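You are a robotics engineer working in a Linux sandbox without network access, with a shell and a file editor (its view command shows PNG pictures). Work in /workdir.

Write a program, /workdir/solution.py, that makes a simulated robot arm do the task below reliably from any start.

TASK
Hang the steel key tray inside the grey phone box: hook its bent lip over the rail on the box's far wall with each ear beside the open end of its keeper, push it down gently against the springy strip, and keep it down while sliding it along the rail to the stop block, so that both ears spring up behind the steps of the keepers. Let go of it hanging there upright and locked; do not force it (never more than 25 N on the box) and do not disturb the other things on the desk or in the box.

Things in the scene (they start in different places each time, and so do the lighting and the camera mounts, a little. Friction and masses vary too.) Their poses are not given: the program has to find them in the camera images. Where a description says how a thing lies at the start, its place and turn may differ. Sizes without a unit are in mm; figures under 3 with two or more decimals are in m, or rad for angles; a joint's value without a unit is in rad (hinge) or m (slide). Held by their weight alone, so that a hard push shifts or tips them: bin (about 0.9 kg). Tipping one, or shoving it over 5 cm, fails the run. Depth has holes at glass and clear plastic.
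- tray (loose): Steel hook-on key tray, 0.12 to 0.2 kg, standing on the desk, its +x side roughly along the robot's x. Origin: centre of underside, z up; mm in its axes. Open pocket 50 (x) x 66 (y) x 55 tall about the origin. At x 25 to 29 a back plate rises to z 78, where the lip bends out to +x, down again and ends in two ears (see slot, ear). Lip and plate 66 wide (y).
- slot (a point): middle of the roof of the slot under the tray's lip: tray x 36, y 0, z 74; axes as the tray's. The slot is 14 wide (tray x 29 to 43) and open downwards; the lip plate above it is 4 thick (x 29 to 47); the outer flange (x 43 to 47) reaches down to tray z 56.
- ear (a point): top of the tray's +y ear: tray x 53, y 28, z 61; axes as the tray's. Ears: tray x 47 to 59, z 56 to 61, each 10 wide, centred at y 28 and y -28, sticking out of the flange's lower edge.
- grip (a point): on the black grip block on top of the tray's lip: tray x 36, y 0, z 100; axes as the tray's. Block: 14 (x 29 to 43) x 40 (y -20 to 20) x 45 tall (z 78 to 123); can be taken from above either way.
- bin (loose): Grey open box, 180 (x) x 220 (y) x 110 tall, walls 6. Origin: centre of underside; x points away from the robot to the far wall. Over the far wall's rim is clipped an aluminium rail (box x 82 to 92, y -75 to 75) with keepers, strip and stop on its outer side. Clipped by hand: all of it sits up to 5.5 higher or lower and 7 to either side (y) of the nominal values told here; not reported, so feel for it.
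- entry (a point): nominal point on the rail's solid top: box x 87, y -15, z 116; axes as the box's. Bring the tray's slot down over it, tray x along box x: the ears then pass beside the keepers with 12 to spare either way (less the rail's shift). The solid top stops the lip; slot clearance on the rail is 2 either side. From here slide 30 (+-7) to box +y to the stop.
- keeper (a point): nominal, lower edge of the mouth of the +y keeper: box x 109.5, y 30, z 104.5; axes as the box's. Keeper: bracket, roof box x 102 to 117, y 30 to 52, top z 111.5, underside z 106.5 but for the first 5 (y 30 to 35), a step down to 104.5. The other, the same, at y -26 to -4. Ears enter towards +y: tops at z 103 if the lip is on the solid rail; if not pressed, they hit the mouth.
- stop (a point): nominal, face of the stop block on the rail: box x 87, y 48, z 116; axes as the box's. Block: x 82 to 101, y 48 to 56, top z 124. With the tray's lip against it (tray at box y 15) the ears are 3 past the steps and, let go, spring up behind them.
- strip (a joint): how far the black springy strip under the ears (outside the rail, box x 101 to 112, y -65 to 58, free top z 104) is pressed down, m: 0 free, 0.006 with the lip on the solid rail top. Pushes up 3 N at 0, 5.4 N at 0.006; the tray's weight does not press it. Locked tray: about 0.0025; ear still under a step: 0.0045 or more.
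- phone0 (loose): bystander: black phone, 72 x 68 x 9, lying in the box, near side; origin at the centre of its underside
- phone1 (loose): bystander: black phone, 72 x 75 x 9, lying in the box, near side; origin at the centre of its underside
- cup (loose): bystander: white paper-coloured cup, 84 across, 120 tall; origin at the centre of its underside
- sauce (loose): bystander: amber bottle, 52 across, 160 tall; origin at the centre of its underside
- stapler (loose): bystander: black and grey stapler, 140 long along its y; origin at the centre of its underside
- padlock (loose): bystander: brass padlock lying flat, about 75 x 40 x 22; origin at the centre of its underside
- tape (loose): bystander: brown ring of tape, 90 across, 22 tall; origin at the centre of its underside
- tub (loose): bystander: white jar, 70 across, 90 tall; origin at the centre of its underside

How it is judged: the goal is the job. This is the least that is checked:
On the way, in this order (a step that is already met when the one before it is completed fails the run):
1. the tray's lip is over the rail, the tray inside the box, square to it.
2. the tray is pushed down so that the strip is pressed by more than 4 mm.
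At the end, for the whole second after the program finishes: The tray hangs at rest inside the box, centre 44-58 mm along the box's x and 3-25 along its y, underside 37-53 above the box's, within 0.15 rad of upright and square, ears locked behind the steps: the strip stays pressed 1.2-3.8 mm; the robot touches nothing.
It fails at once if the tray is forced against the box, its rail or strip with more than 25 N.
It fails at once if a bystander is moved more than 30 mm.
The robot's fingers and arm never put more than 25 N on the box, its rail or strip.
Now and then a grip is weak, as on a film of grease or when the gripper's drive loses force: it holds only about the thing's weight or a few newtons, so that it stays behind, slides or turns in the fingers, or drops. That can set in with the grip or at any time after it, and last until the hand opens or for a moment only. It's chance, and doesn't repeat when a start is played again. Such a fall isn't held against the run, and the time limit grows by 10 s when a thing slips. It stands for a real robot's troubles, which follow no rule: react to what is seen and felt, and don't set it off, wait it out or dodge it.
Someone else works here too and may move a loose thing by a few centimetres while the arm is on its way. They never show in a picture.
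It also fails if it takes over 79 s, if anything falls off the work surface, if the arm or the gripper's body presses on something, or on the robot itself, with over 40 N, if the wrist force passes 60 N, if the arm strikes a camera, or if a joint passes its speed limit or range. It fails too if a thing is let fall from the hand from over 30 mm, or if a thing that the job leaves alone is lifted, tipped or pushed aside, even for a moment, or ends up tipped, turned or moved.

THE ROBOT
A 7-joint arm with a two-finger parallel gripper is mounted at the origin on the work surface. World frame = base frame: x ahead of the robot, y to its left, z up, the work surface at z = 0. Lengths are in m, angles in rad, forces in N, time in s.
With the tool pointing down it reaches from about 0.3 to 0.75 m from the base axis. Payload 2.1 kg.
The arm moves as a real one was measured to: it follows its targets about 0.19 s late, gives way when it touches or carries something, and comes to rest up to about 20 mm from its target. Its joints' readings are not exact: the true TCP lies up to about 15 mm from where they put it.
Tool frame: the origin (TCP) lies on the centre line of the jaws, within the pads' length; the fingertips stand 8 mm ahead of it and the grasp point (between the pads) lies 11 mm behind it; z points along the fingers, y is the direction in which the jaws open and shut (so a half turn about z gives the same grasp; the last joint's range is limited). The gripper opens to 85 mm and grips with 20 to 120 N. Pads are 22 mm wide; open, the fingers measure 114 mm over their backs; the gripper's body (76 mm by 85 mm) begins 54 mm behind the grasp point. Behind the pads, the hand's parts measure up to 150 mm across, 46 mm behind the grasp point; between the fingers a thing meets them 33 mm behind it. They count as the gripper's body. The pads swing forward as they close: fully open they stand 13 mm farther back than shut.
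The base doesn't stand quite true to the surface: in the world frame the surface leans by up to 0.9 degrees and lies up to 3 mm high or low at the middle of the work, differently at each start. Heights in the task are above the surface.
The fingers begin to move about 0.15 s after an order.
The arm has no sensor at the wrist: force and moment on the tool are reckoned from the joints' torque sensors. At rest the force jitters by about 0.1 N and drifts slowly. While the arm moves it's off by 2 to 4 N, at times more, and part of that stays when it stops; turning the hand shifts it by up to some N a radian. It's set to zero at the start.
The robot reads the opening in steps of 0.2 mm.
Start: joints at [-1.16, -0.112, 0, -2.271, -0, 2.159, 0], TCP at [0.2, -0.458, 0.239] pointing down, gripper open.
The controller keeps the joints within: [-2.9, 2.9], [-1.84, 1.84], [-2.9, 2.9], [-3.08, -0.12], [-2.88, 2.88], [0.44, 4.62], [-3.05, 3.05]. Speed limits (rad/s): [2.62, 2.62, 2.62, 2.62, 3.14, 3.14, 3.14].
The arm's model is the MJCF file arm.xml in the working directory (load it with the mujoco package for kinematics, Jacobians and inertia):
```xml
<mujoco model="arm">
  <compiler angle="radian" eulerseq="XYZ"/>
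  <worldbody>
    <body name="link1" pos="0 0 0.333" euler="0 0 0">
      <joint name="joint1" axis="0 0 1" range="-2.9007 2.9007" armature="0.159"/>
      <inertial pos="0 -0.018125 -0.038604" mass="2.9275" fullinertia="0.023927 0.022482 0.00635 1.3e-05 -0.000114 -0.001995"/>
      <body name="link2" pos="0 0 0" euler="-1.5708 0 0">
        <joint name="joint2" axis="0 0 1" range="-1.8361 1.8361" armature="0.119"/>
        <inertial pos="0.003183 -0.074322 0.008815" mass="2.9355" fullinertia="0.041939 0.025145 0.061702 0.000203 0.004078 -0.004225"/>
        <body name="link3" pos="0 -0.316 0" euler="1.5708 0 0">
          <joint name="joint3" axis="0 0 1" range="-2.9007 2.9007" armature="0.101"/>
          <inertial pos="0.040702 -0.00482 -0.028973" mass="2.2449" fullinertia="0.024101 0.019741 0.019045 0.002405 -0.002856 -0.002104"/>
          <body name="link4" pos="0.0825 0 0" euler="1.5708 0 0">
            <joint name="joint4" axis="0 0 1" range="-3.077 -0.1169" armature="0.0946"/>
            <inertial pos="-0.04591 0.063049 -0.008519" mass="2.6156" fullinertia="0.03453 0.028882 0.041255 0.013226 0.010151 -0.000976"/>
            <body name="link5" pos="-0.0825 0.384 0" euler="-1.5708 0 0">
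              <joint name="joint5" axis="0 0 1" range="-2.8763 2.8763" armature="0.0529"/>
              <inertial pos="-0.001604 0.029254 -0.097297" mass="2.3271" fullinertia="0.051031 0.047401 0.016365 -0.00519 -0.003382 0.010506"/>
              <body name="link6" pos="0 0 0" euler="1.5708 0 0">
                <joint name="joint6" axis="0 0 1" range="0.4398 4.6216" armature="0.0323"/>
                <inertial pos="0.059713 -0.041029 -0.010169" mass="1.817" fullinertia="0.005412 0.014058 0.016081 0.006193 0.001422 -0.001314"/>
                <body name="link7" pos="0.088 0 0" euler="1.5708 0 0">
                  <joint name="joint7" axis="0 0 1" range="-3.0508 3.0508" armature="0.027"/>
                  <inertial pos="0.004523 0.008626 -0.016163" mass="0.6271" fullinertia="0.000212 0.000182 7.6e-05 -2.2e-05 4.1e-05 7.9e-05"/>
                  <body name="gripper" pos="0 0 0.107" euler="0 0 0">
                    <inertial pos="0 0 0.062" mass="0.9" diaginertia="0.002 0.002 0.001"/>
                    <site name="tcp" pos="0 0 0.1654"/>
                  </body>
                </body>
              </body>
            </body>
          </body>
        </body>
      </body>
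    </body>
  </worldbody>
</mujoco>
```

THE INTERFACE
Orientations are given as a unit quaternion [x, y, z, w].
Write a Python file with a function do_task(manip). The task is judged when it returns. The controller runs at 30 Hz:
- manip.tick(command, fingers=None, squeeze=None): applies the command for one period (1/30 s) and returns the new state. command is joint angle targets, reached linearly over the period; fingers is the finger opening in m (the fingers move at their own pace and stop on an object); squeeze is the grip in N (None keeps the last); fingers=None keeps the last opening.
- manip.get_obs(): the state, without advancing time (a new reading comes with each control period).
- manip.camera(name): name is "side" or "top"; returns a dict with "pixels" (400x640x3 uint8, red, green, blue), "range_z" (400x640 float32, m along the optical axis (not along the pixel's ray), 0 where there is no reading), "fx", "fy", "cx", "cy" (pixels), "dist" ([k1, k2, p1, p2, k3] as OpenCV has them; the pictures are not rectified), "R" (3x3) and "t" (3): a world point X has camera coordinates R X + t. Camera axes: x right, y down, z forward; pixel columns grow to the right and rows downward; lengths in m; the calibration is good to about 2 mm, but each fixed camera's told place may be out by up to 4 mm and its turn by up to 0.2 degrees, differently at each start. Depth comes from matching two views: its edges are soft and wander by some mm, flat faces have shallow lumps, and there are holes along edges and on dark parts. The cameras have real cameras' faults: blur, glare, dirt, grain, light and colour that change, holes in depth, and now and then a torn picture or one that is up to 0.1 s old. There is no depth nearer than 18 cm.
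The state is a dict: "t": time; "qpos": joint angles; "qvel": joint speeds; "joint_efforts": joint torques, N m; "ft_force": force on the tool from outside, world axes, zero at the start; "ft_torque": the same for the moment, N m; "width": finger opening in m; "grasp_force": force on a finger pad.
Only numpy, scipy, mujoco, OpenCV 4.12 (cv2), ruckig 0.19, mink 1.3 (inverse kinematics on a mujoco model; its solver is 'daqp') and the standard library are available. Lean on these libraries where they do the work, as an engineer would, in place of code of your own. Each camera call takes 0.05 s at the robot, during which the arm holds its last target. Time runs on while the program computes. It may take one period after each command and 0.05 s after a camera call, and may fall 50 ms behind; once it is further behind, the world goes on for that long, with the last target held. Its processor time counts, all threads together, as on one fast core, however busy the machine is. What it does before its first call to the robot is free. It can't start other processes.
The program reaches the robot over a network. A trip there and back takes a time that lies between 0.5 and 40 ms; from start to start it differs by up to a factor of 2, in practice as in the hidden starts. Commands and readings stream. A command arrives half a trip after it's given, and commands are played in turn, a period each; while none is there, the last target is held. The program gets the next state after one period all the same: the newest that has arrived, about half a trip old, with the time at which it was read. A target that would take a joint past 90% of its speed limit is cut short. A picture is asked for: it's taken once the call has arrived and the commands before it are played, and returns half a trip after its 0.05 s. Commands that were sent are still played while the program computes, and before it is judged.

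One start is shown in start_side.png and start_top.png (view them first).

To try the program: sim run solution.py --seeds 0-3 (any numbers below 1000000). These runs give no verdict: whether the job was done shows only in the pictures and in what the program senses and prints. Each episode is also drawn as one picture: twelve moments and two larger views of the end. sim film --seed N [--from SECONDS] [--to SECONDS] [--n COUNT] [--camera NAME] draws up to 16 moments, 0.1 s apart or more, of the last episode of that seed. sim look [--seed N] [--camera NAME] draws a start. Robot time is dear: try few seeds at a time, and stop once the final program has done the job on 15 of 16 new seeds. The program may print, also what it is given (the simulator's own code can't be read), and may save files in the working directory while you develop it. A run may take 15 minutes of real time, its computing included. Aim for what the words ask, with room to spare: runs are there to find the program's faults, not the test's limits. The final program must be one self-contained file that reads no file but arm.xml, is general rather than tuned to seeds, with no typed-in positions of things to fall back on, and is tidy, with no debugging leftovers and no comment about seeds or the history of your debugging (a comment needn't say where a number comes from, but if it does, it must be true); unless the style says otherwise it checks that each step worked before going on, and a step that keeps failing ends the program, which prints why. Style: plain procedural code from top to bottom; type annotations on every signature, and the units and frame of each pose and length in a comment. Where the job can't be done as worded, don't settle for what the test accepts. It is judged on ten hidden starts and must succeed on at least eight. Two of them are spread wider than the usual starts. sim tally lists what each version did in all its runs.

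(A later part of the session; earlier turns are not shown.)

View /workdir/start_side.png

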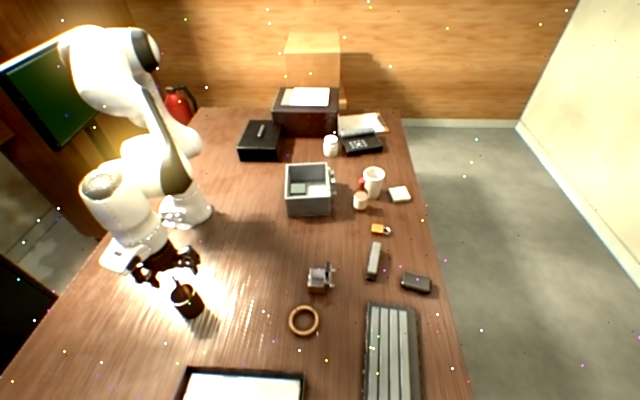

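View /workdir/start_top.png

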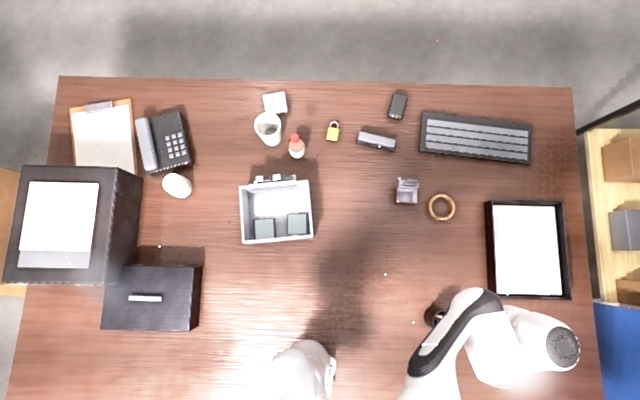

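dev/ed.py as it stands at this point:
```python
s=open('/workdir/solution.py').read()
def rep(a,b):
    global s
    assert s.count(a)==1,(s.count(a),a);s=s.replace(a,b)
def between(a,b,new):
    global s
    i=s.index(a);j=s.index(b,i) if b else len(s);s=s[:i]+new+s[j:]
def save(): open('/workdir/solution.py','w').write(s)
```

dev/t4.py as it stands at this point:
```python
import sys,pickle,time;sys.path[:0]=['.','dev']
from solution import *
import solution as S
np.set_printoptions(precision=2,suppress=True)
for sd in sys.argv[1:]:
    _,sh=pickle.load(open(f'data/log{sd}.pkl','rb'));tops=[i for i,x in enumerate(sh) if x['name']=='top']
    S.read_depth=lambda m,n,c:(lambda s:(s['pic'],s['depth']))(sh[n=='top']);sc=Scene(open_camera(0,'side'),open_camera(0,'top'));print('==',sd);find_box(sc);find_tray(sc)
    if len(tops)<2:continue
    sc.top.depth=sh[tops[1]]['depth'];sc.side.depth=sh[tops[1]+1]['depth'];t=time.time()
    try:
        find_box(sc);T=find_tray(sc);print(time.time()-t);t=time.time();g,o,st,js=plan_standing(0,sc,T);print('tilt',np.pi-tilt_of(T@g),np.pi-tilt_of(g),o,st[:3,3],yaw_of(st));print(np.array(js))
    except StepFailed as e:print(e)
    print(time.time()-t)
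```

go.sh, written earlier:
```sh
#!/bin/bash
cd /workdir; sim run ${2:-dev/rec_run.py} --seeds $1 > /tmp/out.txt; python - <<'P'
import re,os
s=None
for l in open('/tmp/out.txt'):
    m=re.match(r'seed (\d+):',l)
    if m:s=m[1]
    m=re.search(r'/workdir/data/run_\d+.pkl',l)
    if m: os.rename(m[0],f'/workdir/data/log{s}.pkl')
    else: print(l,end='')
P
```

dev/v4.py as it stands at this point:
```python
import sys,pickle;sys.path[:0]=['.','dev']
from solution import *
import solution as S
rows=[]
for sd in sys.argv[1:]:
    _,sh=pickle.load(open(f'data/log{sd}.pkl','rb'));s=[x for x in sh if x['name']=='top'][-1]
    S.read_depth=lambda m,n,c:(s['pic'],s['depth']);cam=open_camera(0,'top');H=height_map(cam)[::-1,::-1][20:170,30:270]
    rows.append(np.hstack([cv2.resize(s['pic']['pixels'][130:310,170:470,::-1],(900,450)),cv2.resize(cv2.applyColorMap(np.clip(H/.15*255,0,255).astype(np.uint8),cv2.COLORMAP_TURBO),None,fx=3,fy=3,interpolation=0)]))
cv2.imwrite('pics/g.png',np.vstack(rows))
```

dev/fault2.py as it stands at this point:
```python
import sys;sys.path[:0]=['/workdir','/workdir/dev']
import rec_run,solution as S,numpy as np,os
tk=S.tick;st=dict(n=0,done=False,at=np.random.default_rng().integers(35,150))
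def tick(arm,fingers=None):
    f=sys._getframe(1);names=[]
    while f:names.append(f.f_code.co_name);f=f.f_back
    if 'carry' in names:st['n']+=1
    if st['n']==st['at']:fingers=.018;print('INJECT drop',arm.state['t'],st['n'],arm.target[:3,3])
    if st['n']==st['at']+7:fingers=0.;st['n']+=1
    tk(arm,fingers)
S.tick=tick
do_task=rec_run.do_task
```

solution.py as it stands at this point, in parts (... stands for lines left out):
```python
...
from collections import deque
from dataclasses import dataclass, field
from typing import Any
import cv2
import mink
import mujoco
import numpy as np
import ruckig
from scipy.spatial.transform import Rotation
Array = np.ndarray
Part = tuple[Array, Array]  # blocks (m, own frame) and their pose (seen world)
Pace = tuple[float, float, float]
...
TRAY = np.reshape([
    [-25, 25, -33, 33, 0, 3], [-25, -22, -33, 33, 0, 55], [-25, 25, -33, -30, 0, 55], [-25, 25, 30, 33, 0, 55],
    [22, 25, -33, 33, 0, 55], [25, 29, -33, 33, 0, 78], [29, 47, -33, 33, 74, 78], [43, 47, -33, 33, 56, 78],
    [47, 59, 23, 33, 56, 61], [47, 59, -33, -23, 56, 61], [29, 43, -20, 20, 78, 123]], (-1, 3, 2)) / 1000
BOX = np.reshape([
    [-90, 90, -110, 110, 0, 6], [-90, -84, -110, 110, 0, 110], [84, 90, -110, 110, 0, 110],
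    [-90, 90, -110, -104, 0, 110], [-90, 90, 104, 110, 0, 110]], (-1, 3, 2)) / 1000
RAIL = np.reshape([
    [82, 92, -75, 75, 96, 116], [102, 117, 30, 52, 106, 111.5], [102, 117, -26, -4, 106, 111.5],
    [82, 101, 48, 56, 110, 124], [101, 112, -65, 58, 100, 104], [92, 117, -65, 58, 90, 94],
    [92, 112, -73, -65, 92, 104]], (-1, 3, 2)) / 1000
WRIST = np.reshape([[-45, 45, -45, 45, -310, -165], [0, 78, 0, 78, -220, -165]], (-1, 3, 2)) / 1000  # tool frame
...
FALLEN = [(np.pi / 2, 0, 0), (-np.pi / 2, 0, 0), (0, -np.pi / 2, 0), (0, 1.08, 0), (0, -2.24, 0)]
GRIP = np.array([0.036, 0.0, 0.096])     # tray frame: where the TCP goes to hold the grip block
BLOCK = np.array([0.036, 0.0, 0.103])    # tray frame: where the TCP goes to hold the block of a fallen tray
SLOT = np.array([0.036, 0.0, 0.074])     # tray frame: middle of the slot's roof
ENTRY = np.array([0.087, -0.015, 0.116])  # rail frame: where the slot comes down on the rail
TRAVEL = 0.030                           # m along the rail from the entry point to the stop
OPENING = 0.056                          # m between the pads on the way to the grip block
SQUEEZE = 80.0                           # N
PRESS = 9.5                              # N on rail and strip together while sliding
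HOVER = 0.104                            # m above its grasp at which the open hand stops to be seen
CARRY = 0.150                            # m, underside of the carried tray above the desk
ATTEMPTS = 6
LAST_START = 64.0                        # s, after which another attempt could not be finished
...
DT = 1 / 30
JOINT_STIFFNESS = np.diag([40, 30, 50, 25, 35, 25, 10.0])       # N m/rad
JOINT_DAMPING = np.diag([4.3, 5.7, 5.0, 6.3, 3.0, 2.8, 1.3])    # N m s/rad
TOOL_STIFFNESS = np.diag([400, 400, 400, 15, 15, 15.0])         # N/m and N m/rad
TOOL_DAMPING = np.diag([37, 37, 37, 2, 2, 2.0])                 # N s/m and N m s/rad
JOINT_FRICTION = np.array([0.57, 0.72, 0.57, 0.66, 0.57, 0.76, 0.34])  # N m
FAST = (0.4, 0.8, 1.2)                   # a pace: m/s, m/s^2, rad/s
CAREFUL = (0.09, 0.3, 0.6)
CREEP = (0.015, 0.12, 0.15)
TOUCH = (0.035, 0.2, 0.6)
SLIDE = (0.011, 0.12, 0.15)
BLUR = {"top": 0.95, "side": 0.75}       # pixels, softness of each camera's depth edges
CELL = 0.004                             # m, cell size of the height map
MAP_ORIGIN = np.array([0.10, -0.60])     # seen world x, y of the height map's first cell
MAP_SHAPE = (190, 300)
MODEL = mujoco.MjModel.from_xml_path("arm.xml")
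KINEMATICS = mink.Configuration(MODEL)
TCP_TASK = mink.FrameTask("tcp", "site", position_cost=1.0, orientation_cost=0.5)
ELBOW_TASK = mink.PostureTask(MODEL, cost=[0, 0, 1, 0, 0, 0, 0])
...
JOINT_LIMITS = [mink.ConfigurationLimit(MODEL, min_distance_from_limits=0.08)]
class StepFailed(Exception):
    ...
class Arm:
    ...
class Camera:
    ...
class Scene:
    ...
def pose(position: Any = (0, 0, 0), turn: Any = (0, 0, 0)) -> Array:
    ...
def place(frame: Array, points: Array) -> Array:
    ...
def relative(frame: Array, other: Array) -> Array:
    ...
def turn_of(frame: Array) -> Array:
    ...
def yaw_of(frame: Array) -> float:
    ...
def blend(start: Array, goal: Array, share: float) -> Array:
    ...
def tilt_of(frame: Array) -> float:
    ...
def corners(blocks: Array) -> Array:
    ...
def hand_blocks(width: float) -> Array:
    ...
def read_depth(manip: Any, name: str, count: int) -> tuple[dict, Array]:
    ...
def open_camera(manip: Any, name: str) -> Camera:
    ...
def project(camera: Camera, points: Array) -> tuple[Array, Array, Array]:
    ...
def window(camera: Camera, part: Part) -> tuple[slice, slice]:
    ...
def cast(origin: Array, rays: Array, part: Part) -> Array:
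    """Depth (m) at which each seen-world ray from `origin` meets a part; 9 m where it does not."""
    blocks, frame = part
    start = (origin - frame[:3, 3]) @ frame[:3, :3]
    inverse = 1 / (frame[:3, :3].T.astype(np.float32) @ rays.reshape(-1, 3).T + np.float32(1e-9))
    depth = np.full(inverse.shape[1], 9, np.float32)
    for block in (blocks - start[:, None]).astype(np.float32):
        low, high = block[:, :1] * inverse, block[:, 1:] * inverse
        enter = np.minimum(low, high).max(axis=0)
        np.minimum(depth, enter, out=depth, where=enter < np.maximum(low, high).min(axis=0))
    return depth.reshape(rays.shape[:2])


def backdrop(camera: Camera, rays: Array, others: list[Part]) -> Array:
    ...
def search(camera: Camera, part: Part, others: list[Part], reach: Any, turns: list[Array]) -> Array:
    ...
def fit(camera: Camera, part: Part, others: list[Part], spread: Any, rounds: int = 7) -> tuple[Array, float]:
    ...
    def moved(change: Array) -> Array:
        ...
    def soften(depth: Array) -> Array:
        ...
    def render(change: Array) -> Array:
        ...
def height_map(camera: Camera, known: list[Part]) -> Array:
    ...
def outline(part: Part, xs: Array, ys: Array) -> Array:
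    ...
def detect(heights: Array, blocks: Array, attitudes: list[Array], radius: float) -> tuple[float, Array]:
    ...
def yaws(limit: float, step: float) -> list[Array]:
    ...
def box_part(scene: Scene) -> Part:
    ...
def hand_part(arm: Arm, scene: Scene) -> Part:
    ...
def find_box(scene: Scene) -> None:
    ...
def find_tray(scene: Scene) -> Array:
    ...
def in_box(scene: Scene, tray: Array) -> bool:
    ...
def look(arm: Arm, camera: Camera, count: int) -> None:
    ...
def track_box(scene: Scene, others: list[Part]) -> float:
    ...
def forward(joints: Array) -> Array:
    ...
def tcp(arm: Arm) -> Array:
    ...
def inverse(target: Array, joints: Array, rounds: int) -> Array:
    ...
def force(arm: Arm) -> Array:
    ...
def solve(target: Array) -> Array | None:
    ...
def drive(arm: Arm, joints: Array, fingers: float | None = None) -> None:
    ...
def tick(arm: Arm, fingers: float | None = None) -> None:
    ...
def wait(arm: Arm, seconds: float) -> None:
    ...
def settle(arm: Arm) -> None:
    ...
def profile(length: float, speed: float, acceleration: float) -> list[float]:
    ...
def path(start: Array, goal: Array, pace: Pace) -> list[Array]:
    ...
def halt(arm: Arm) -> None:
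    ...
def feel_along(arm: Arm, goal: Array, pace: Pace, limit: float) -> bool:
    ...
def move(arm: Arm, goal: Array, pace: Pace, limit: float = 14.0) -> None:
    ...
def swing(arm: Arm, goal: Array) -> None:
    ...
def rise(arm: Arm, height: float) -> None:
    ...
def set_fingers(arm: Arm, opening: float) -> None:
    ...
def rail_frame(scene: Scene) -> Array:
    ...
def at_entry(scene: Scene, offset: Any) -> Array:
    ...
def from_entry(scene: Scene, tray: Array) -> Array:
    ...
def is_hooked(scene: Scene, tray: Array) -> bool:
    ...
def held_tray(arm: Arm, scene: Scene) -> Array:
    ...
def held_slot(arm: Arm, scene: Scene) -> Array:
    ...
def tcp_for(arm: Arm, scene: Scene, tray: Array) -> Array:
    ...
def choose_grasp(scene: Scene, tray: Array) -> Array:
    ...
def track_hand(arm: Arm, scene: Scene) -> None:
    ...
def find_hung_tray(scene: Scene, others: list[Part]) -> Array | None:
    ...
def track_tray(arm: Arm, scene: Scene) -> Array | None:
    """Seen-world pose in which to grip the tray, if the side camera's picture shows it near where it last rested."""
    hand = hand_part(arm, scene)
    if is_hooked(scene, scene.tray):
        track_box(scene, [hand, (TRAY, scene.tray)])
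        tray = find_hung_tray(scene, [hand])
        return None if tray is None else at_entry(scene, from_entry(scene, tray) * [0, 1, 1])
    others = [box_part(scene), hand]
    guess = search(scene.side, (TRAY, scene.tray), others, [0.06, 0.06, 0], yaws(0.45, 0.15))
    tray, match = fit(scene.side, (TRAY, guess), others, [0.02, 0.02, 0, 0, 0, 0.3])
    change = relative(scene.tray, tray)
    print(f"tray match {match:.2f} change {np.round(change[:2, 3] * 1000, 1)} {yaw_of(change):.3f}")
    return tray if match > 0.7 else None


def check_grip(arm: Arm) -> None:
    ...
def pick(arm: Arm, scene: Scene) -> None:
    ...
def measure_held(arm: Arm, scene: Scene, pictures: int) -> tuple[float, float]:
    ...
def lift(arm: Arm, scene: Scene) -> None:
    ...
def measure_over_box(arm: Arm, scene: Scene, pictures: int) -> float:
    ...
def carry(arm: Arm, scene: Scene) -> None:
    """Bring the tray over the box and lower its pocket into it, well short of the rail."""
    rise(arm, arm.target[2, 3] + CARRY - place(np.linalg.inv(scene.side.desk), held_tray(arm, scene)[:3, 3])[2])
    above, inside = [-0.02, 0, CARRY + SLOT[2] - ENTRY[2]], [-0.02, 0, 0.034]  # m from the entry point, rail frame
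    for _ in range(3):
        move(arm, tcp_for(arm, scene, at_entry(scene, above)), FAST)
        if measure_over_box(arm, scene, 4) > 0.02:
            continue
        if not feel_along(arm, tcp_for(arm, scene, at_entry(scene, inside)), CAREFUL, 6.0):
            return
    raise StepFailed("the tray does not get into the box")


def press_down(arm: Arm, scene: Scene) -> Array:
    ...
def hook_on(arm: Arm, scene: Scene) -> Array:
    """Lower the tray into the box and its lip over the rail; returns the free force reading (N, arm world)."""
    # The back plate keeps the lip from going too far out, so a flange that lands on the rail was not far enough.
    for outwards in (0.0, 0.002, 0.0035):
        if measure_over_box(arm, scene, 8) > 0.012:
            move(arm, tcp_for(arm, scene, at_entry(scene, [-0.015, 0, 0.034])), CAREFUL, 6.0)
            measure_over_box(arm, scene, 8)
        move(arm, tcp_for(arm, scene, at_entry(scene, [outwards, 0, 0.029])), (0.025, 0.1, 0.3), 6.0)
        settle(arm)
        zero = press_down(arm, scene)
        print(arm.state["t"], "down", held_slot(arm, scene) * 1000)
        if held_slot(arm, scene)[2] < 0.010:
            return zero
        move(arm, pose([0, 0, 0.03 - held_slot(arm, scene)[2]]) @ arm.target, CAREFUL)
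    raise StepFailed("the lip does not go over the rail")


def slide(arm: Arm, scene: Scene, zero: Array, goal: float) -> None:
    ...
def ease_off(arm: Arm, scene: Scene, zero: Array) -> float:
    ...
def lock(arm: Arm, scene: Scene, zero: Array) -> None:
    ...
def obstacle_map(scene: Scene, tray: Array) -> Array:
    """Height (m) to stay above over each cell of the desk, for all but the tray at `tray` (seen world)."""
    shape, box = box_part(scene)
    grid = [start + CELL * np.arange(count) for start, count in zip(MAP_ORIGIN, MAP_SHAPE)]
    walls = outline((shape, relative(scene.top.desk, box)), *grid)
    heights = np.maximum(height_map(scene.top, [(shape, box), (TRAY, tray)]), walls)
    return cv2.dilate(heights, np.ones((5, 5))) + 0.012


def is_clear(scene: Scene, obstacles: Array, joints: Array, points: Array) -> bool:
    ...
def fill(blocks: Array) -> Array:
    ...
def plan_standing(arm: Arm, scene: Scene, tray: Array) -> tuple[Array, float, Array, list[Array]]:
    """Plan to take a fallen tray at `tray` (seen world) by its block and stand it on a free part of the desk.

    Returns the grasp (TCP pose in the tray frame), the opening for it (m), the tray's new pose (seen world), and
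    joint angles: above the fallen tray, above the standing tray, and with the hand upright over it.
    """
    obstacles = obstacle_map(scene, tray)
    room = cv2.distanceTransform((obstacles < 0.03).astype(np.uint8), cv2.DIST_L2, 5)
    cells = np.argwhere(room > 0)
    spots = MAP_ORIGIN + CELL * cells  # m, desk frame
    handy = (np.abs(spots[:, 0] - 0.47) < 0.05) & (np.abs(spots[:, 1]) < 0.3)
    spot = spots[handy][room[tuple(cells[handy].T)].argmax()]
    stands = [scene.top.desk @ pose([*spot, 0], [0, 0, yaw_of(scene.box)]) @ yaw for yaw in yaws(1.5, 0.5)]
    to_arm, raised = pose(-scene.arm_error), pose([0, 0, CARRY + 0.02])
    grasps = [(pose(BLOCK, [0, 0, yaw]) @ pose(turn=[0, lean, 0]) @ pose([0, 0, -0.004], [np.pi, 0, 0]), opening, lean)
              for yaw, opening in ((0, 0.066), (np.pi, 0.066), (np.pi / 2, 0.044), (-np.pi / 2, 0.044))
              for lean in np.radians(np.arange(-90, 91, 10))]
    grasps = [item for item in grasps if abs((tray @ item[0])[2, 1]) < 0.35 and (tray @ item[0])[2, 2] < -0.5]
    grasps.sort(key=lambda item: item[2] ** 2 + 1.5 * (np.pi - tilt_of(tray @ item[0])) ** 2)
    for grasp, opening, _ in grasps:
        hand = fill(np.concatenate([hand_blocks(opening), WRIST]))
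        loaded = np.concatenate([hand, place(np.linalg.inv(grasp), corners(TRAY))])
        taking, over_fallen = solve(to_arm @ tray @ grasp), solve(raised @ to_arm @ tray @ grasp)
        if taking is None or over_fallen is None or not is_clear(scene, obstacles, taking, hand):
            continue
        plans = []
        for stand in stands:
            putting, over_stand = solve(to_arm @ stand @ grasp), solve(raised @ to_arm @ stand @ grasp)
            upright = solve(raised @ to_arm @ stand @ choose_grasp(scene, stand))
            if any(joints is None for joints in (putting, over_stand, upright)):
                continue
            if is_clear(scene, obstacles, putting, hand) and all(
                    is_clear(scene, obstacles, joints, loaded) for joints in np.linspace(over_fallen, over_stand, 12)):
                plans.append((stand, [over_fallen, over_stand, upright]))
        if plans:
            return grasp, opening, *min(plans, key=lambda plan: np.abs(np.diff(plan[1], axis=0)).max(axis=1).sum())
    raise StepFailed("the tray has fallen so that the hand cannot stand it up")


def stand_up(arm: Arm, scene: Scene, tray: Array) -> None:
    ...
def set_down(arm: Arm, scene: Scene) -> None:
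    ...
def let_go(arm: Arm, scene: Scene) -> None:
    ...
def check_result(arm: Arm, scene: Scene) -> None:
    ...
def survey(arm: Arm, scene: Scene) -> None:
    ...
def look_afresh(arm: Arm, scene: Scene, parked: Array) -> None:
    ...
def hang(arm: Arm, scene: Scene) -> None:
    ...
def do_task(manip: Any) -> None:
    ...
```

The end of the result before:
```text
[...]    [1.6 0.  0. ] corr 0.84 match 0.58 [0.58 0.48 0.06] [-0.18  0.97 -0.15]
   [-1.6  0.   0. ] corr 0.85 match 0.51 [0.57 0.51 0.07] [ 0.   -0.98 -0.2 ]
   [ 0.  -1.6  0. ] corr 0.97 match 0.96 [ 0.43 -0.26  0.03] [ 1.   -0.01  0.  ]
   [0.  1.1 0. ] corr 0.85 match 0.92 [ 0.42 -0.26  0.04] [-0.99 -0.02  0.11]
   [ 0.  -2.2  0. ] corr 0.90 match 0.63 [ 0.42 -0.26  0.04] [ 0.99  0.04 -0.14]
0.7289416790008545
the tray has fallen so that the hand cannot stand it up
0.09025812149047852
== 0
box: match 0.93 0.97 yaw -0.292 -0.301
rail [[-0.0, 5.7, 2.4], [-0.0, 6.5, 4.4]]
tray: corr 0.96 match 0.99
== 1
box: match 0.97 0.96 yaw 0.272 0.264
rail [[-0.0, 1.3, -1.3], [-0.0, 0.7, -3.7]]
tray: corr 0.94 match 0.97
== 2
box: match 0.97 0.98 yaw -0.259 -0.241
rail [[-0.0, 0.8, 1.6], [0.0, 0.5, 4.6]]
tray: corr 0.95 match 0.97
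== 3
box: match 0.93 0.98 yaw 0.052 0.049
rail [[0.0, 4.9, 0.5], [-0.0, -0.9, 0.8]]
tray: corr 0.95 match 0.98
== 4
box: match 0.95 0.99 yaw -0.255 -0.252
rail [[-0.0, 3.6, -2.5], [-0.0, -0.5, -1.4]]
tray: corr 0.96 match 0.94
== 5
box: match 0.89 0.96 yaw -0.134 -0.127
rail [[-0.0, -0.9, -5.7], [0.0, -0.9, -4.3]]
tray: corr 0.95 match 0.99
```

```bash
cd /workdir; sed -i 's/pose(\[0, 0, -0.004\], \[np.pi/pose([0, 0, -0.007], [np.pi/' solution.py; cat > dev/t5.py <<'E'
import sys;sys.path[:0]=['.','dev']
import solution as S,numpy as np
so,ic=S.solve,S.is_clear
def solve(T):
    r=so(T);print('  solve',T[:3,3].round(2),T[:3,2].round(2),None if r is None else r.round(2));return r
def clear(*a):
    r=ic(*a);print('  clear',r);return r
S.solve=solve;S.is_clear=clear
exec(open('dev/t4.py').read())
E
python dev/t5.py 13 | tail -n +15 | head -120
```

```text
  solve [ 0.33 -0.29  0.06] [ 0.62  0.15 -0.77] [-0.92  0.08  0.   -2.67  1.48  2.51 -2.52]
  solve [ 0.33 -0.29  0.23] [ 0.62  0.15 -0.77] [-0.98 -0.42  0.   -2.72  0.96  2.32 -1.9 ]
  clear False
  solve [ 0.33 -0.29  0.06] [ 0.62  0.15 -0.77] [-0.92  0.08  0.   -2.67  1.48  2.51  0.62]
  solve [ 0.33 -0.29  0.23] [ 0.62  0.15 -0.77] [-0.98 -0.42  0.   -2.72  0.96  2.32  1.24]
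  clear False
  solve [ 0.33 -0.29  0.06] [ 0.48  0.11 -0.87] [-0.81  0.05  0.   -2.67  1.29  2.68 -2.26]
  solve [ 0.33 -0.29  0.23] [ 0.48  0.11 -0.87] [-0.9  -0.42 -0.   -2.69  0.7   2.37 -1.64]
  clear False
  solve [ 0.33 -0.29  0.06] [ 0.48  0.11 -0.87] [-0.81  0.05  0.   -2.67  1.29  2.68  0.88]
  solve [ 0.33 -0.29  0.23] [ 0.48  0.11 -0.87] [-0.9  -0.42 -0.   -2.69  0.7   2.37  1.5 ]
  clear False
  solve [ 0.33 -0.29  0.07] [ 0.74  0.18 -0.65] [-1.03  0.13  0.   -2.66  1.56  2.32 -2.7 ]
  solve [ 0.33 -0.29  0.24] [ 0.74  0.18 -0.65] [-1.07 -0.38  0.   -2.73  1.16  2.21 -2.13]
  clear False
  solve [ 0.33 -0.29  0.07] [ 0.74  0.18 -0.65] [-1.03  0.13  0.   -2.66  1.56  2.32  0.44]
  solve [ 0.33 -0.29  0.24] [ 0.74  0.18 -0.65] [-1.07 -0.38  0.   -2.73  1.16  2.21  1.01]
  clear False
  solve [ 0.33 -0.29  0.06] [ 0.33  0.07 -0.94] [-0.74  0.04 -0.   -2.69  0.94  2.79 -1.87]
  solve [ 0.33 -0.29  0.23] [ 0.33  0.07 -0.94] [-0.84 -0.41 -0.   -2.65  0.43  2.36 -1.38]
  clear False
  solve [ 0.33 -0.29  0.06] [ 0.33  0.07 -0.94] [-0.74  0.04 -0.   -2.69  0.94  2.79  1.27]
  solve [ 0.33 -0.29  0.23] [ 0.33  0.07 -0.94] [-0.84 -0.41 -0.   -2.65  0.43  2.36  1.76]
  clear False
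  solve [ 0.33 -0.28  0.07] [ 0.84  0.21 -0.5 ] None
  solve [ 0.33 -0.28  0.24] [ 0.84  0.21 -0.5 ] [-1.16 -0.32  0.   -2.74  1.31  2.06 -2.33]
  solve [ 0.33 -0.28  0.07] [ 0.84  0.21 -0.5 ] [-1.15  0.22  0.   -2.64  1.59  2.13  0.31]
  solve [ 0.33 -0.28  0.24] [ 0.84  0.21 -0.5 ] [-1.16 -0.32  0.   -2.74  1.31  2.06  0.82]
  clear False
  solve [ 0.33 -0.29  0.06] [ 0.17  0.03 -0.99] None
  solve [ 0.33 -0.29  0.23] [ 0.17  0.03 -0.99] [-0.78 -0.37 -0.   -2.58  0.19  2.3  -1.15]
  solve [ 0.33 -0.29  0.06] [ 0.17  0.03 -0.99] None
  solve [ 0.33 -0.29  0.23] [ 0.17  0.03 -0.99] [-0.78 -0.37 -0.   -2.58  0.19  2.3   1.99]
  solve [ 0.33 -0.29  0.06] [-0.   -0.01 -1.  ] [-0.72  0.06 -0.   -2.63 -0.02  2.69 -0.95]
  solve [ 0.33 -0.29  0.23] [-0.   -0.01 -1.  ] [-0.72 -0.31  0.   -2.49 -0.01  2.19 -0.96]
  clear False
  solve [ 0.33 -0.29  0.06] [-0.   -0.01 -1.  ] [-0.72  0.06 -0.   -2.63 -0.02  2.69  2.19]
  solve [ 0.33 -0.29  0.23] [-0.   -0.01 -1.  ] [-0.72 -0.31  0.   -2.49 -0.01  2.19  2.18]
  clear False
the tray has fallen so that the hand cannot stand it up
0.10711264610290527
```

```bash
cd /workdir; cat > dev/t5.py <<'E'
import sys;sys.path[:0]=['.','dev']
exec(open('dev/t4.py').read())
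O=obstacle_map(sc,T);print(relative(sc.box,T),place(relative(sc.box,T),BLOCK))
j=np.array([-0.72,0.06,0,-2.63,-0.02,2.69,-0.95]);H=fill(np.concatenate([hand_blocks(.066),WRIST]));P=place(np.linalg.inv(sc.top.desk),place(forward(j),H));c=np.rint((P[:,:2]-MAP_ORIGIN)/CELL).astype(int);bad=P[:,2]<O[tuple(c.T)]
print(np.c_[H[bad],P[bad],O[tuple(c.T)][bad]][::3]*1000)
cv2.imwrite('pics/g.png',cv2.resize(cv2.applyColorMap(np.clip(O[::-1,::-1]/.2*255,0,255).astype(np.uint8),cv2.COLORMAP_TURBO),None,fx=4,fy=4,interpolation=0))
E
python dev/t5.py 13 | tail -n +15 | head -50
```

View /workdir/pics/g.png

```text
the tray has fallen so that the hand cannot stand it up
0.09047818183898926
[[-0.01 -0.38 -0.93  0.06]
 [ 0.01  0.92 -0.38  0.01]
 [ 1.   -0.02 -0.01  0.03]
 [ 0.    0.    0.    1.  ]] [-0.04 -0.03  0.07]
[[ -13.    -59.    -54.83  300.99 -230.08  113.13  122.45]
 [ -19.    -36.26  -63.5   300.74 -253.51  122.02  122.42]
 [ -19.    -43.16  -59.2   299.05 -246.87  117.66  122.43]
 [ -19.    -36.16  -59.2   300.77 -253.65  117.73  122.42]
 [ -11.    -64.63  -56.91  301.54 -224.12  115.15  122.46]]
```

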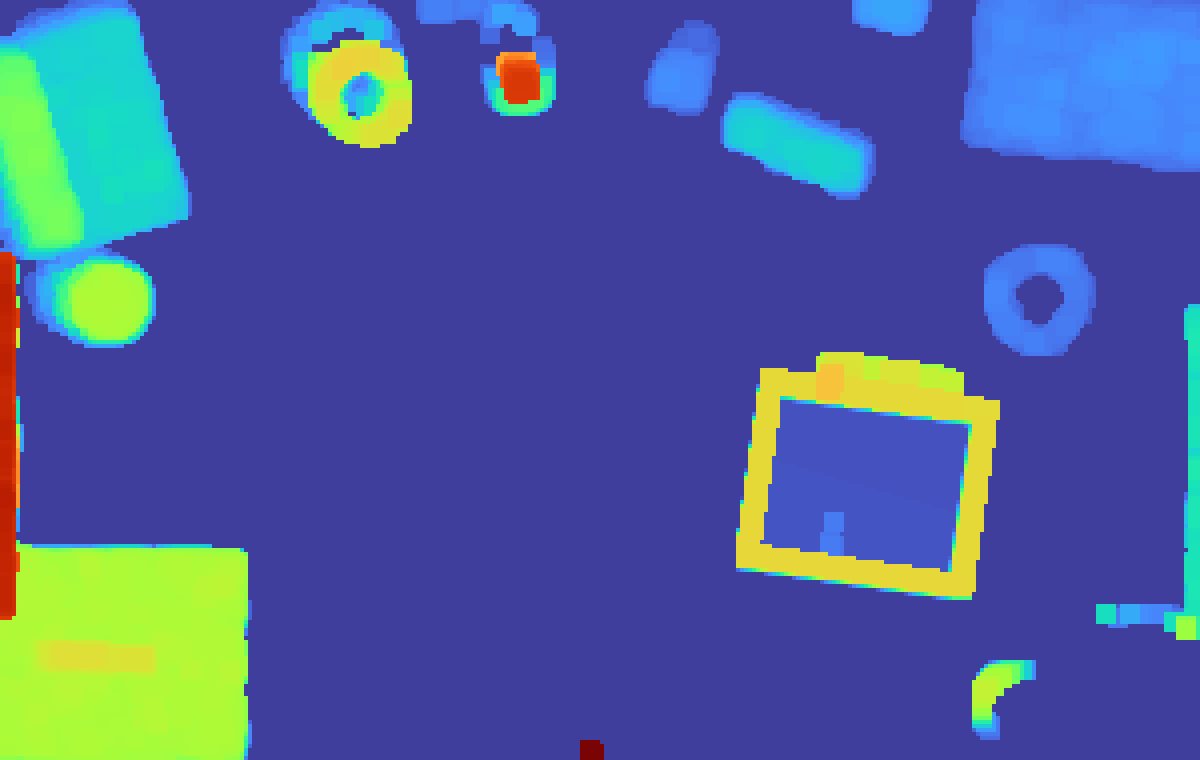

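```bash
cd /workdir; python - <<'E'
import sys;sys.path.insert(0,'dev')
from ed import *
rep("far = 8.0 ","far = 200.0 ")
rep("meets a part; 9 m where it does not.","meets a part; infinite where it does not.")
rep("np.full(inverse.shape[1], 9, np.float32)","np.full(inverse.shape[1], np.inf, np.float32)")
rep("np.ones((5, 5))) + 0.012","np.ones((5, 5))) + 0.008")
rep("above, inside = [-0.02, 0, CARRY + SLOT[2] - ENTRY[2]], [-0.02, 0, 0.034]","above, inside = [-0.032, 0, CARRY + SLOT[2] - ENTRY[2]], [-0.032, 0, 0.032]")
rep("(0.025, 0.1, 0.3), 6.0)","(0.04, 0.1, 0.3), 6.0)")
save()
E
python dev/t4.py 13 | tail -6; sed -i 's/integers(35,150)/integers(30,170)/' dev/fault2.py; dev/go.sh 14-17 dev/fault2.py | grep -v -e loose -e '^    rail' -e '^    box' -e 'track box' -e 'tray match'
```

```text
   [ 0.  -1.6  0. ] corr 0.97 match 0.96 [ 0.43 -0.26  0.03] [ 1.   -0.01  0.  ]
   [0.  1.1 0. ] corr 0.85 match 0.93 [ 0.42 -0.26  0.04] [-1.   -0.03  0.07]
   [ 0.  -2.2  0. ] corr 0.90 match 0.63 [ 0.42 -0.26  0.04] [ 0.99  0.04 -0.14]
0.7332808971405029
the tray has fallen so that the hand cannot stand it up
0.15772438049316406
seed 14: ran (48.29 s, 1.77 s of it while the program computed)
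  peaks (forces smoothed over 0.04 s; joint_speed as a share of its limit): {'wrist_N': 9.77, 'joint_speed': 0.37}
  printed:
    hung: match 0.13 slot [ 21.8  47.7 -48.4] origin [78.1 31.9 -5.6] turn [ 0.059 -0.072  0.068]
    tray: corr 0.95 match 1.00
    hand: match 0.86 error [-8.7  8.2 -5.8]
    held: match 0.95 shift [ -0.8  -0.3 -20.1]
    10.4 s: the tray did not follow the hand
    hand: match 0.83 error [-8.8  8.  -2.4]
    held: match 0.99 shift [-0.6 -1.8 -0.1]
    19.4 s: the grip is weak
    hand: match 0.85 error [-9.4  8.4 -6.8]
    held: match 0.96 shift [-0.9 -1.7 -0.5]
    held: match 0.99 shift [ 6.2  4.1 -0.4]
    held: match 0.95 shift [ 0.2 -0.1  0.4]
    39.0583 down [ 0.71090465 -0.16212308  0.27827995]
    39.5583 seated [ 0.91244071 -0.26549145  0.20636108] [ 0.12914141 -0.09836853 10.45640775]
    42.4583 slid [ 2.48312545 27.78968894  0.0936861 ] [ 1.11888497 -4.63105813 10.9793959 ] True
    44.425 eased 3.9978777257662634 [ 1.85557492 -1.31177289 -1.95924897] 2.9998151307476073
    hung: match 0.99 slot [-1.8 27.6  2.8] origin [53.  10.8 46.3] turn [ 0.016 -0.05   0.001]
    46.8 s: the tray hangs locked on the rail
seed 15: ran (32.45 s, 6.27 s of it while the program computed)
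  peaks (forces smoothed over 0.04 s; joint_speed as a share of its limit): {'wrist_N': 2.86, 'joint_speed': 0.44}
  printed:
    hung: match 0.30 slot [  5.   65.5 -42.8] origin [60.7 41.7 -8.3] turn [-0.067 -0.063  0.021]
    tray: corr 0.94 match 0.95
    hand: match 0.64 error [-1.1 11.2 -2.4]
    held: match 0.97 shift [ 0.7  0.1 -0.3]
    held: match 0.96 shift [ -6.5 -11.3   0.1]
    INJECT drop 15.55 160 [0.54626491 0.30700969 0.17577013]
    16.5 s: the tray has slipped out of the fingers
    hung: match 0.36 slot [-13.6   9.4 -12.9] origin [ 32.5 -18.2  26.8] turn [-0.109  0.07   0.03 ]
    tray: corr 0.83 match 0.46
       [0 0 0] corr 0.82 match 0.99 [0.487 0.328 0.017] [-0.32 -0.01  0.95]
       [1.6 0.  0. ] corr 0.85 match 0.68 [0.558 0.534 0.067] [-0.06  0.99 -0.14]
       [-1.6  0.   0. ] corr 0.84 match 0.63 [0.533 0.545 0.066] [ 0.   -0.99 -0.13]
       [ 0.  -1.6  0. ] corr 0.78 match 0.51 [ 0.733 -0.296 -0.012] [ 0.86 -0.5   0.08]
       [0.  1.1 0. ] corr 0.77 match 0.43 [0.567 0.307 0.034] [-0.99 -0.03  0.15]
       [ 0.  -2.2  0. ] corr 0.84 match 0.41 [0.558 0.31  0.057] [ 0.77  0.   -0.64]
    22.1 s: the tray has fallen so that the hand cannot stand it up
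    hung: match 0.37 slot [ -9.7  13.  -11.5] origin [ 38.2 -12.6  27. ] turn [-0.09   0.045  0.032]
    tray: corr 0.83 match 0.46
       [0 0 0] corr 0.82 match 0.99 [0.488 0.328 0.017] [-0.32 -0.01  0.95]
       [1.6 0.  0. ] corr 0.84 match 0.66 [0.558 0.532 0.066] [-0.02  0.99 -0.14]
       [-1.6  0.   0. ] corr 0.84 match 0.59 [0.542 0.544 0.065] [ 0.1  -0.99 -0.12]
       [ 0.  -1.6  0. ] corr 0.78 match 0.51 [ 0.734 -0.295 -0.015] [ 0.88 -0.45  0.11]
       [0.  1.1 0. ] corr 0.77 match 0.38 [0.56  0.307 0.026] [-0.96  0.05  0.28]
       [ 0.  -2.2  0. ] corr 0.84 match 0.40 [0.56  0.307 0.059] [ 0.77  0.02 -0.64]
    24.1 s: the tray has fallen so that the hand cannot stand it up
    hung: match 0.47 slot [-15.9   6.9 -15.2] origin [ 30.5 -18.6  24.1] turn [-0.095  0.063  0.008]
    tray: corr 0.83 match 0.42
       [0 0 0] corr 0.82 match 1.00 [0.487 0.329 0.017] [-0.33 -0.02  0.94]
       [1.6 0.  0. ] corr 0.84 match 0.68 [0.56  0.535 0.066] [-0.06  0.99 -0.12]
       [-1.6  0.   0. ] corr 0.83 match 0.59 [0.542 0.545 0.067] [ 0.1  -0.98 -0.16]
       [ 0.  -1.6  0. ] corr 0.79 match 0.51 [0.469 0.337 0.035] [ 0.98  0.01 -0.18]
       [0.  1.1 0. ] corr 0.78 match 0.34 [0.557 0.308 0.022] [-0.93  0.09  0.36]
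       [ 0.  -2.2  0. ] corr 0.85 match 0.43 [0.557 0.31  0.056] [ 0.78 -0.01 -0.63]
    26.1 s: the tray has fallen so that the hand cannot stand it up
    hung: match 0.39 slot [-14.4   7.2 -10.8] origin [ 34.1 -18.6  27.4] turn [-0.1    0.035  0.012]
    tray: corr 0.84 match 0.43
       [0 0 0] corr 0.83 match 0.99 [0.488 0.329 0.017] [-0.32 -0.02  0.95]
       [1.6 0.  0. ] corr 0.84 match 0.67 [0.558 0.533 0.066] [-0.05  0.99 -0.14]
       [-1.6  0.   0. ] corr 0.84 match 0.59 [0.539 0.544 0.064] [ 0.08 -0.99 -0.1 ]
       [ 0.  -1.6  0. ] corr 0.78 match 0.52 [0.47  0.337 0.037] [ 0.99 -0.01 -0.16]
       [0.  1.1 0. ] corr 0.78 match 0.44 [0.567 0.306 0.033] [-0.99 -0.01  0.15]
       [ 0.  -2.2  0. ] corr 0.85 match 0.40 [0.555 0.311 0.05 ] [ 0.77 -0.07 -0.63]
    28.1 s: the tray has fallen so that the hand cannot stand it up
    hung: match 0.40 slot [-12.3   8.  -12.7] origin [ 34.6 -15.8  26.1] turn [-0.125  0.052 -0.097]
    tray: corr 0.82 match 0.46
       [0 0 0] corr 0.81 match 0.98 [0.487 0.328 0.017] [-0.33 -0.01  0.94]
       [1.6 0.  0. ] corr 0.84 match 0.71 [0.559 0.534 0.067] [-0.05  0.99 -0.15]
       [-1.6  0.   0. ] corr 0.84 match 0.63 [0.544 0.546 0.068] [ 0.11 -0.97 -0.22]
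       [ 0.  -1.6  0. ] corr 0.78 match 0.53 [0.47  0.337 0.037] [ 0.98 -0.   -0.18]
       [0.  1.1 0. ] corr 0.78 match 0.38 [0.566 0.306 0.033] [-0.99 -0.    0.17]
       [ 0.  -2.2  0. ] corr 0.85 match 0.40 [0.558 0.309 0.057] [ 0.78 -0.   -0.62]
    30.1 s: the tray has fallen so that the hand cannot stand it up
    giving up: 6 attempts have failed
seed 16: ran (28.44 s, 5.22 s of it while the program computed)
  peaks (forces smoothed over 0.04 s; joint_speed as a share of its limit): {'wrist_N': 4.88, 'joint_speed': 0.49}; upsets: ['tray was moved 20 mm at 3.2 s']
  printed:
    hung: match 0.17 slot [  1.7  56.4 -55.2] origin [ 58.   44.6 -12.7] turn [-0.001 -0.07   0.038]
    tray: corr 0.96 match 0.98
    hand: match 0.86 error [-12.3  -3.2   1.3]
    held: match 0.95 shift [ 2.1 -1.8  0.3]
    INJECT drop 14.325 91 [ 0.46498074 -0.14488165  0.25351171]
    15.8 s: the tray has slipped out of the fingers
    hung: match 0.39 slot [ -1.5  12.1 -38.8] origin [ 44.  -25.5  14.4] turn [-0.352  0.088  0.05 ]
    tray: corr 0.80 match 0.17
       [0 0 0] corr 0.78 match 0.46 [ 0.5    0.479 -0.029] [0.09 0.14 0.99]
       [1.6 0.  0. ] corr 0.84 match 0.53 [0.559 0.514 0.062] [-0.1   0.98 -0.18]
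       [-1.6  0.   0. ] corr 0.85 match 0.52 [0.556 0.512 0.062] [ 0.04 -0.98 -0.21]
       [ 0.  -1.6  0. ] corr 0.98 match 0.96 [ 0.468 -0.188  0.038] [ 1.   -0.02 -0.01]
       [0.  1.1 0. ] corr 0.84 match 0.91 [ 0.466 -0.188  0.04 ] [-1.    0.    0.09]
       [ 0.  -2.2  0. ] corr 0.91 match 0.48 [ 0.451 -0.184  0.08 ] [ 0.84 -0.11 -0.53]
    19.0 s: the tray has fallen so that the hand cannot stand it up
    hung: match 0.30 slot [-10.7  -1.9 -27.6] origin [ 32.7 -28.2  23.6] turn [-0.227  0.107  0.002]
    tray: corr 0.80 match 0.29
       [0 0 0] corr 0.77 match 0.58 [ 0.502  0.493 -0.032] [0.11 0.11 0.99]
       [1.6 0.  0. ] corr 0.84 match 0.57 [0.565 0.491 0.06 ] [-0.16  0.98 -0.13]
       [-1.6  0.   0. ] corr 0.85 match 0.53 [0.55  0.516 0.061] [ 0.01 -0.98 -0.18]
       [ 0.  -1.6  0. ] corr 0.99 match 0.95 [ 0.467 -0.188  0.038] [ 1.   -0.03  0.  ]
       [0.  1.1 0. ] corr 0.84 match 0.84 [ 0.465 -0.188  0.036] [-0.98  0.05  0.2 ]
       [ 0.  -2.2  0. ] corr 0.91 match 0.48 [ 0.451 -0.185  0.079] [ 0.84 -0.1  -0.53]
    20.8 s: the tray has fallen so that the hand cannot stand it up
    hung: match 0.34 slot [-10.   -3.2 -26. ] origin [ 34.6 -27.3  23.6] turn [-0.196  0.088 -0.018]
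    tray: corr 0.80 match 0.17
       [0 0 0] corr 0.78 match 0.62 [ 0.503  0.496 -0.032] [0.11 0.11 0.99]
       [1.6 0.  0. ] corr 0.84 match 0.57 [0.565 0.49  0.061] [-0.17  0.97 -0.16]
       [-1.6  0.   0. ] corr 0.85 match 0.52 [0.551 0.514 0.061] [-0.01 -0.98 -0.17]
       [ 0.  -1.6  0. ] corr 0.99 match 0.94 [ 0.467 -0.187  0.038] [ 1.   -0.03  0.  ]
       [0.  1.1 0. ] corr 0.84 match 0.88 [ 0.466 -0.187  0.04 ] [-1.    0.01  0.1 ]
       [ 0.  -2.2  0. ] corr 0.91 match 0.49 [ 0.45  -0.184  0.08 ] [ 0.84 -0.1  -0.53]
    22.6 s: the tray has fallen so that the hand cannot stand it up
    hung: match 0.34 slot [-11.7   0.4 -28.6] origin [ 34.  -28.5  21.8] turn [-0.249  0.074  0.007]
    tray: corr 0.79 match 0.29
       [0 0 0] corr 0.78 match 0.59 [ 0.501  0.495 -0.028] [0.09 0.1  0.99]
       [1.6 0.  0. ] corr 0.84 match 0.57 [0.565 0.491 0.062] [-0.19  0.96 -0.2 ]
       [-1.6  0.   0. ] corr 0.85 match 0.48 [0.555 0.512 0.06 ] [ 0.04 -0.99 -0.14]
       [ 0.  -1.6  0. ] corr 0.98 match 0.96 [ 0.467 -0.188  0.038] [ 1.   -0.01  0.  ]
       [0.  1.1 0. ] corr 0.83 match 0.90 [ 0.466 -0.187  0.039] [-1.   -0.03  0.08]
       [ 0.  -2.2  0. ] corr 0.91 match 0.50 [ 0.45  -0.184  0.08 ] [ 0.84 -0.1  -0.53]
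    24.4 s: the tray has fallen so that the hand cannot stand it up
    hung: match 0.33 slot [-10.5  -3.7 -26.5] origin [ 34.  -26.4  23.1] turn [-0.162  0.091  0.005]
    tray: corr 0.77 match 0.31
       [0 0 0] corr 0.77 match 0.60 [ 0.501  0.497 -0.033] [0.09 0.1  0.99]
       [1.6 0.  0. ] corr 0.85 match 0.57 [0.566 0.49  0.062] [-0.2   0.96 -0.17]
       [-1.6  0.   0. ] corr 0.85 match 0.51 [0.555 0.512 0.061] [ 0.07 -0.98 -0.16]
       [ 0.  -1.6  0. ] corr 0.98 match 0.95 [ 0.468 -0.187  0.038] [ 1.   -0.02  0.  ]
       [0.  1.1 0. ] corr 0.84 match 0.88 [ 0.466 -0.187  0.04 ] [-1.   -0.    0.08]
       [ 0.  -2.2  0. ] corr 0.91 match 0.48 [ 0.452 -0.183  0.078] [ 0.86 -0.11 -0.5 ]
    26.2 s: the tray has fallen so that the hand cannot stand it up
    giving up: 6 attempts have failed
seed 17: ran (28.57 s, 5.89 s of it while the program computed)
  peaks (forces smoothed over 0.04 s; joint_speed as a share of its limit): {'wrist_N': 3.12, 'joint_speed': 0.41}
  printed:
    hung: match 0.18 slot [  9.5  23.  -43. ] origin [64.5  0.1 -3.4] turn [-0.061 -0.053  0.017]
    tray: corr 0.95 match 0.97
    hand: match 0.68 error [-3.5  7.1  3. ]
    held: match 0.97 shift [ 0.5  0.5 -1.5]
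    INJECT drop 13.0667 85 [0.58461508 0.18159995 0.24764105]
    14.4 s: the tray has slipped out of the fingers
    hung: match 0.33 slot [12.9 54.1 -8. ] origin [59.2 14.4 39.2] turn [-0.294  0.07   0.029]
    tray: corr 0.89 match 0.61
       [0 0 0] corr 0.91 match 0.99 [0.539 0.213 0.016] [-0.24  0.01  0.97]
       [1.6 0.  0. ] corr 0.81 match 0.57 [0.6   0.46  0.069] [-0.22  0.97 -0.13]
       [-1.6  0.   0. ] corr 0.81 match 0.56 [0.59  0.489 0.071] [ 0.01 -0.98 -0.19]
       [ 0.  -1.6  0. ] corr 0.77 match 0.37 [ 0.738 -0.29   0.005] [ 0.93  0.35 -0.04]
       [0.  1.1 0. ] corr 0.74 match 0.45 [0.615 0.207 0.032] [-0.98 -0.07  0.16]
       [ 0.  -2.2  0. ] corr 0.82 match 0.30 [0.605 0.209 0.053] [ 0.69 -0.01 -0.73]
    18.4 s: the tray has fallen so that the hand cannot stand it up
    hung: match 0.38 slot [13.1 40.9 -6.6] origin [59.9  6.1 38.8] turn [-0.222  0.061  0.024]
    tray: corr 0.88 match 0.62
       [0 0 0] corr 0.90 match 0.97 [0.539 0.214 0.015] [-0.25  0.02  0.97]
       [1.6 0.  0. ] corr 0.80 match 0.56 [0.602 0.466 0.067] [-0.18  0.98 -0.05]
       [-1.6  0.   0. ] corr 0.80 match 0.53 [0.593 0.483 0.07 ] [ 0.04 -0.98 -0.19]
       [ 0.  -1.6  0. ] corr 0.77 match 0.41 [ 0.77  -0.163 -0.008] [ 0.95 -0.31  0.08]
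       [0.  1.1 0. ] corr 0.75 match 0.43 [0.618 0.207 0.039] [-1.   -0.05  0.04]
       [ 0.  -2.2  0. ] corr 0.82 match 0.35 [0.606 0.209 0.053] [ 0.69 -0.05 -0.72]
    20.3 s: the tray has fallen so that the hand cannot stand it up
    hung: match 0.32 slot [13.5 48.2 -3.3] origin [61.   8.9 43. ] turn [-0.279  0.052  0.023]
    tray: corr 0.89 match 0.64
       [0 0 0] corr 0.92 match 0.98 [0.538 0.213 0.015] [-0.24  0.01  0.97]
       [1.6 0.  0. ] corr 0.80 match 0.55 [0.602 0.466 0.067] [-0.18  0.98 -0.05]
       [-1.6  0.   0. ] corr 0.80 match 0.56 [0.588 0.487 0.071] [ 0.02 -0.98 -0.2 ]
       [ 0.  -1.6  0. ] corr 0.78 match 0.43 [ 0.762 -0.161 -0.005] [ 0.92 -0.38  0.04]
       [0.  1.1 0. ] corr 0.75 match 0.40 [0.618 0.207 0.04 ] [-1.   -0.03  0.02]
       [ 0.  -2.2  0. ] corr 0.83 match 0.33 [0.606 0.209 0.053] [ 0.69 -0.06 -0.72]
    22.3 s: the tray has fallen so that the hand cannot stand it up
    hung: match 0.33 slot [14.1 47.3  0. ] origin [62.1  8.9 46.5] turn [-0.28   0.044  0.019]
    tray: corr 0.89 match 0.60
       [0 0 0] corr 0.91 match 0.99 [0.539 0.213 0.015] [-0.25  0.01  0.97]
       [1.6 0.  0. ] corr 0.80 match 0.58 [0.6   0.459 0.07 ] [-0.22  0.96 -0.16]
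       [-1.6  0.   0. ] corr 0.80 match 0.59 [0.587 0.488 0.072] [ 0.11 -0.96 -0.27]
       [ 0.  -1.6  0. ] corr 0.78 match 0.43 [ 0.774 -0.164 -0.009] [ 0.94 -0.34  0.1 ]
       [0.  1.1 0. ] corr 0.74 match 0.43 [0.617 0.208 0.035] [-0.99 -0.02  0.11]
       [ 0.  -2.2  0. ] corr 0.82 match 0.33 [0.607 0.209 0.055] [ 0.69 -0.03 -0.72]
    24.3 s: the tray has fallen so that the hand cannot stand it up
    hung: match 0.31 slot [ 12.5  45.1 -10.2] origin [57.4 11.  36.1] turn [-0.219  0.085  0.014]
    tray: corr 0.88 match 0.63
       [0 0 0] corr 0.90 match 0.97 [0.539 0.213 0.016] [-0.24  0.01  0.97]
       [1.6 0.  0. ] corr 0.80 match 0.56 [0.602 0.466 0.066] [-0.19  0.98 -0.03]
       [-1.6  0.   0. ] corr 0.81 match 0.55 [0.592 0.484 0.071] [ 0.02 -0.97 -0.22]
       [ 0.  -1.6  0. ] corr 0.77 match 0.44 [ 0.774 -0.165 -0.01 ] [ 0.89 -0.44  0.11]
       [0.  1.1 0. ] corr 0.74 match 0.47 [0.619 0.205 0.039] [-0.99 -0.1   0.06]
       [ 0.  -2.2  0. ] corr 0.82 match 0.33 [0.604 0.208 0.053] [ 0.7  -0.03 -0.72]
    26.2 s: the tray has fallen so that the hand cannot stand it up
    giving up: 6 attempts have failed
seed 14 drawn, picture: /workdir/pics/film_26_14.png
seed 15 drawn, picture: /workdir/pics/film_26_15.png
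seed 16 drawn, picture: /workdir/pics/film_26_16.png
seed 17 drawn, picture: /workdir/pics/film_26_17.png
4 run
```

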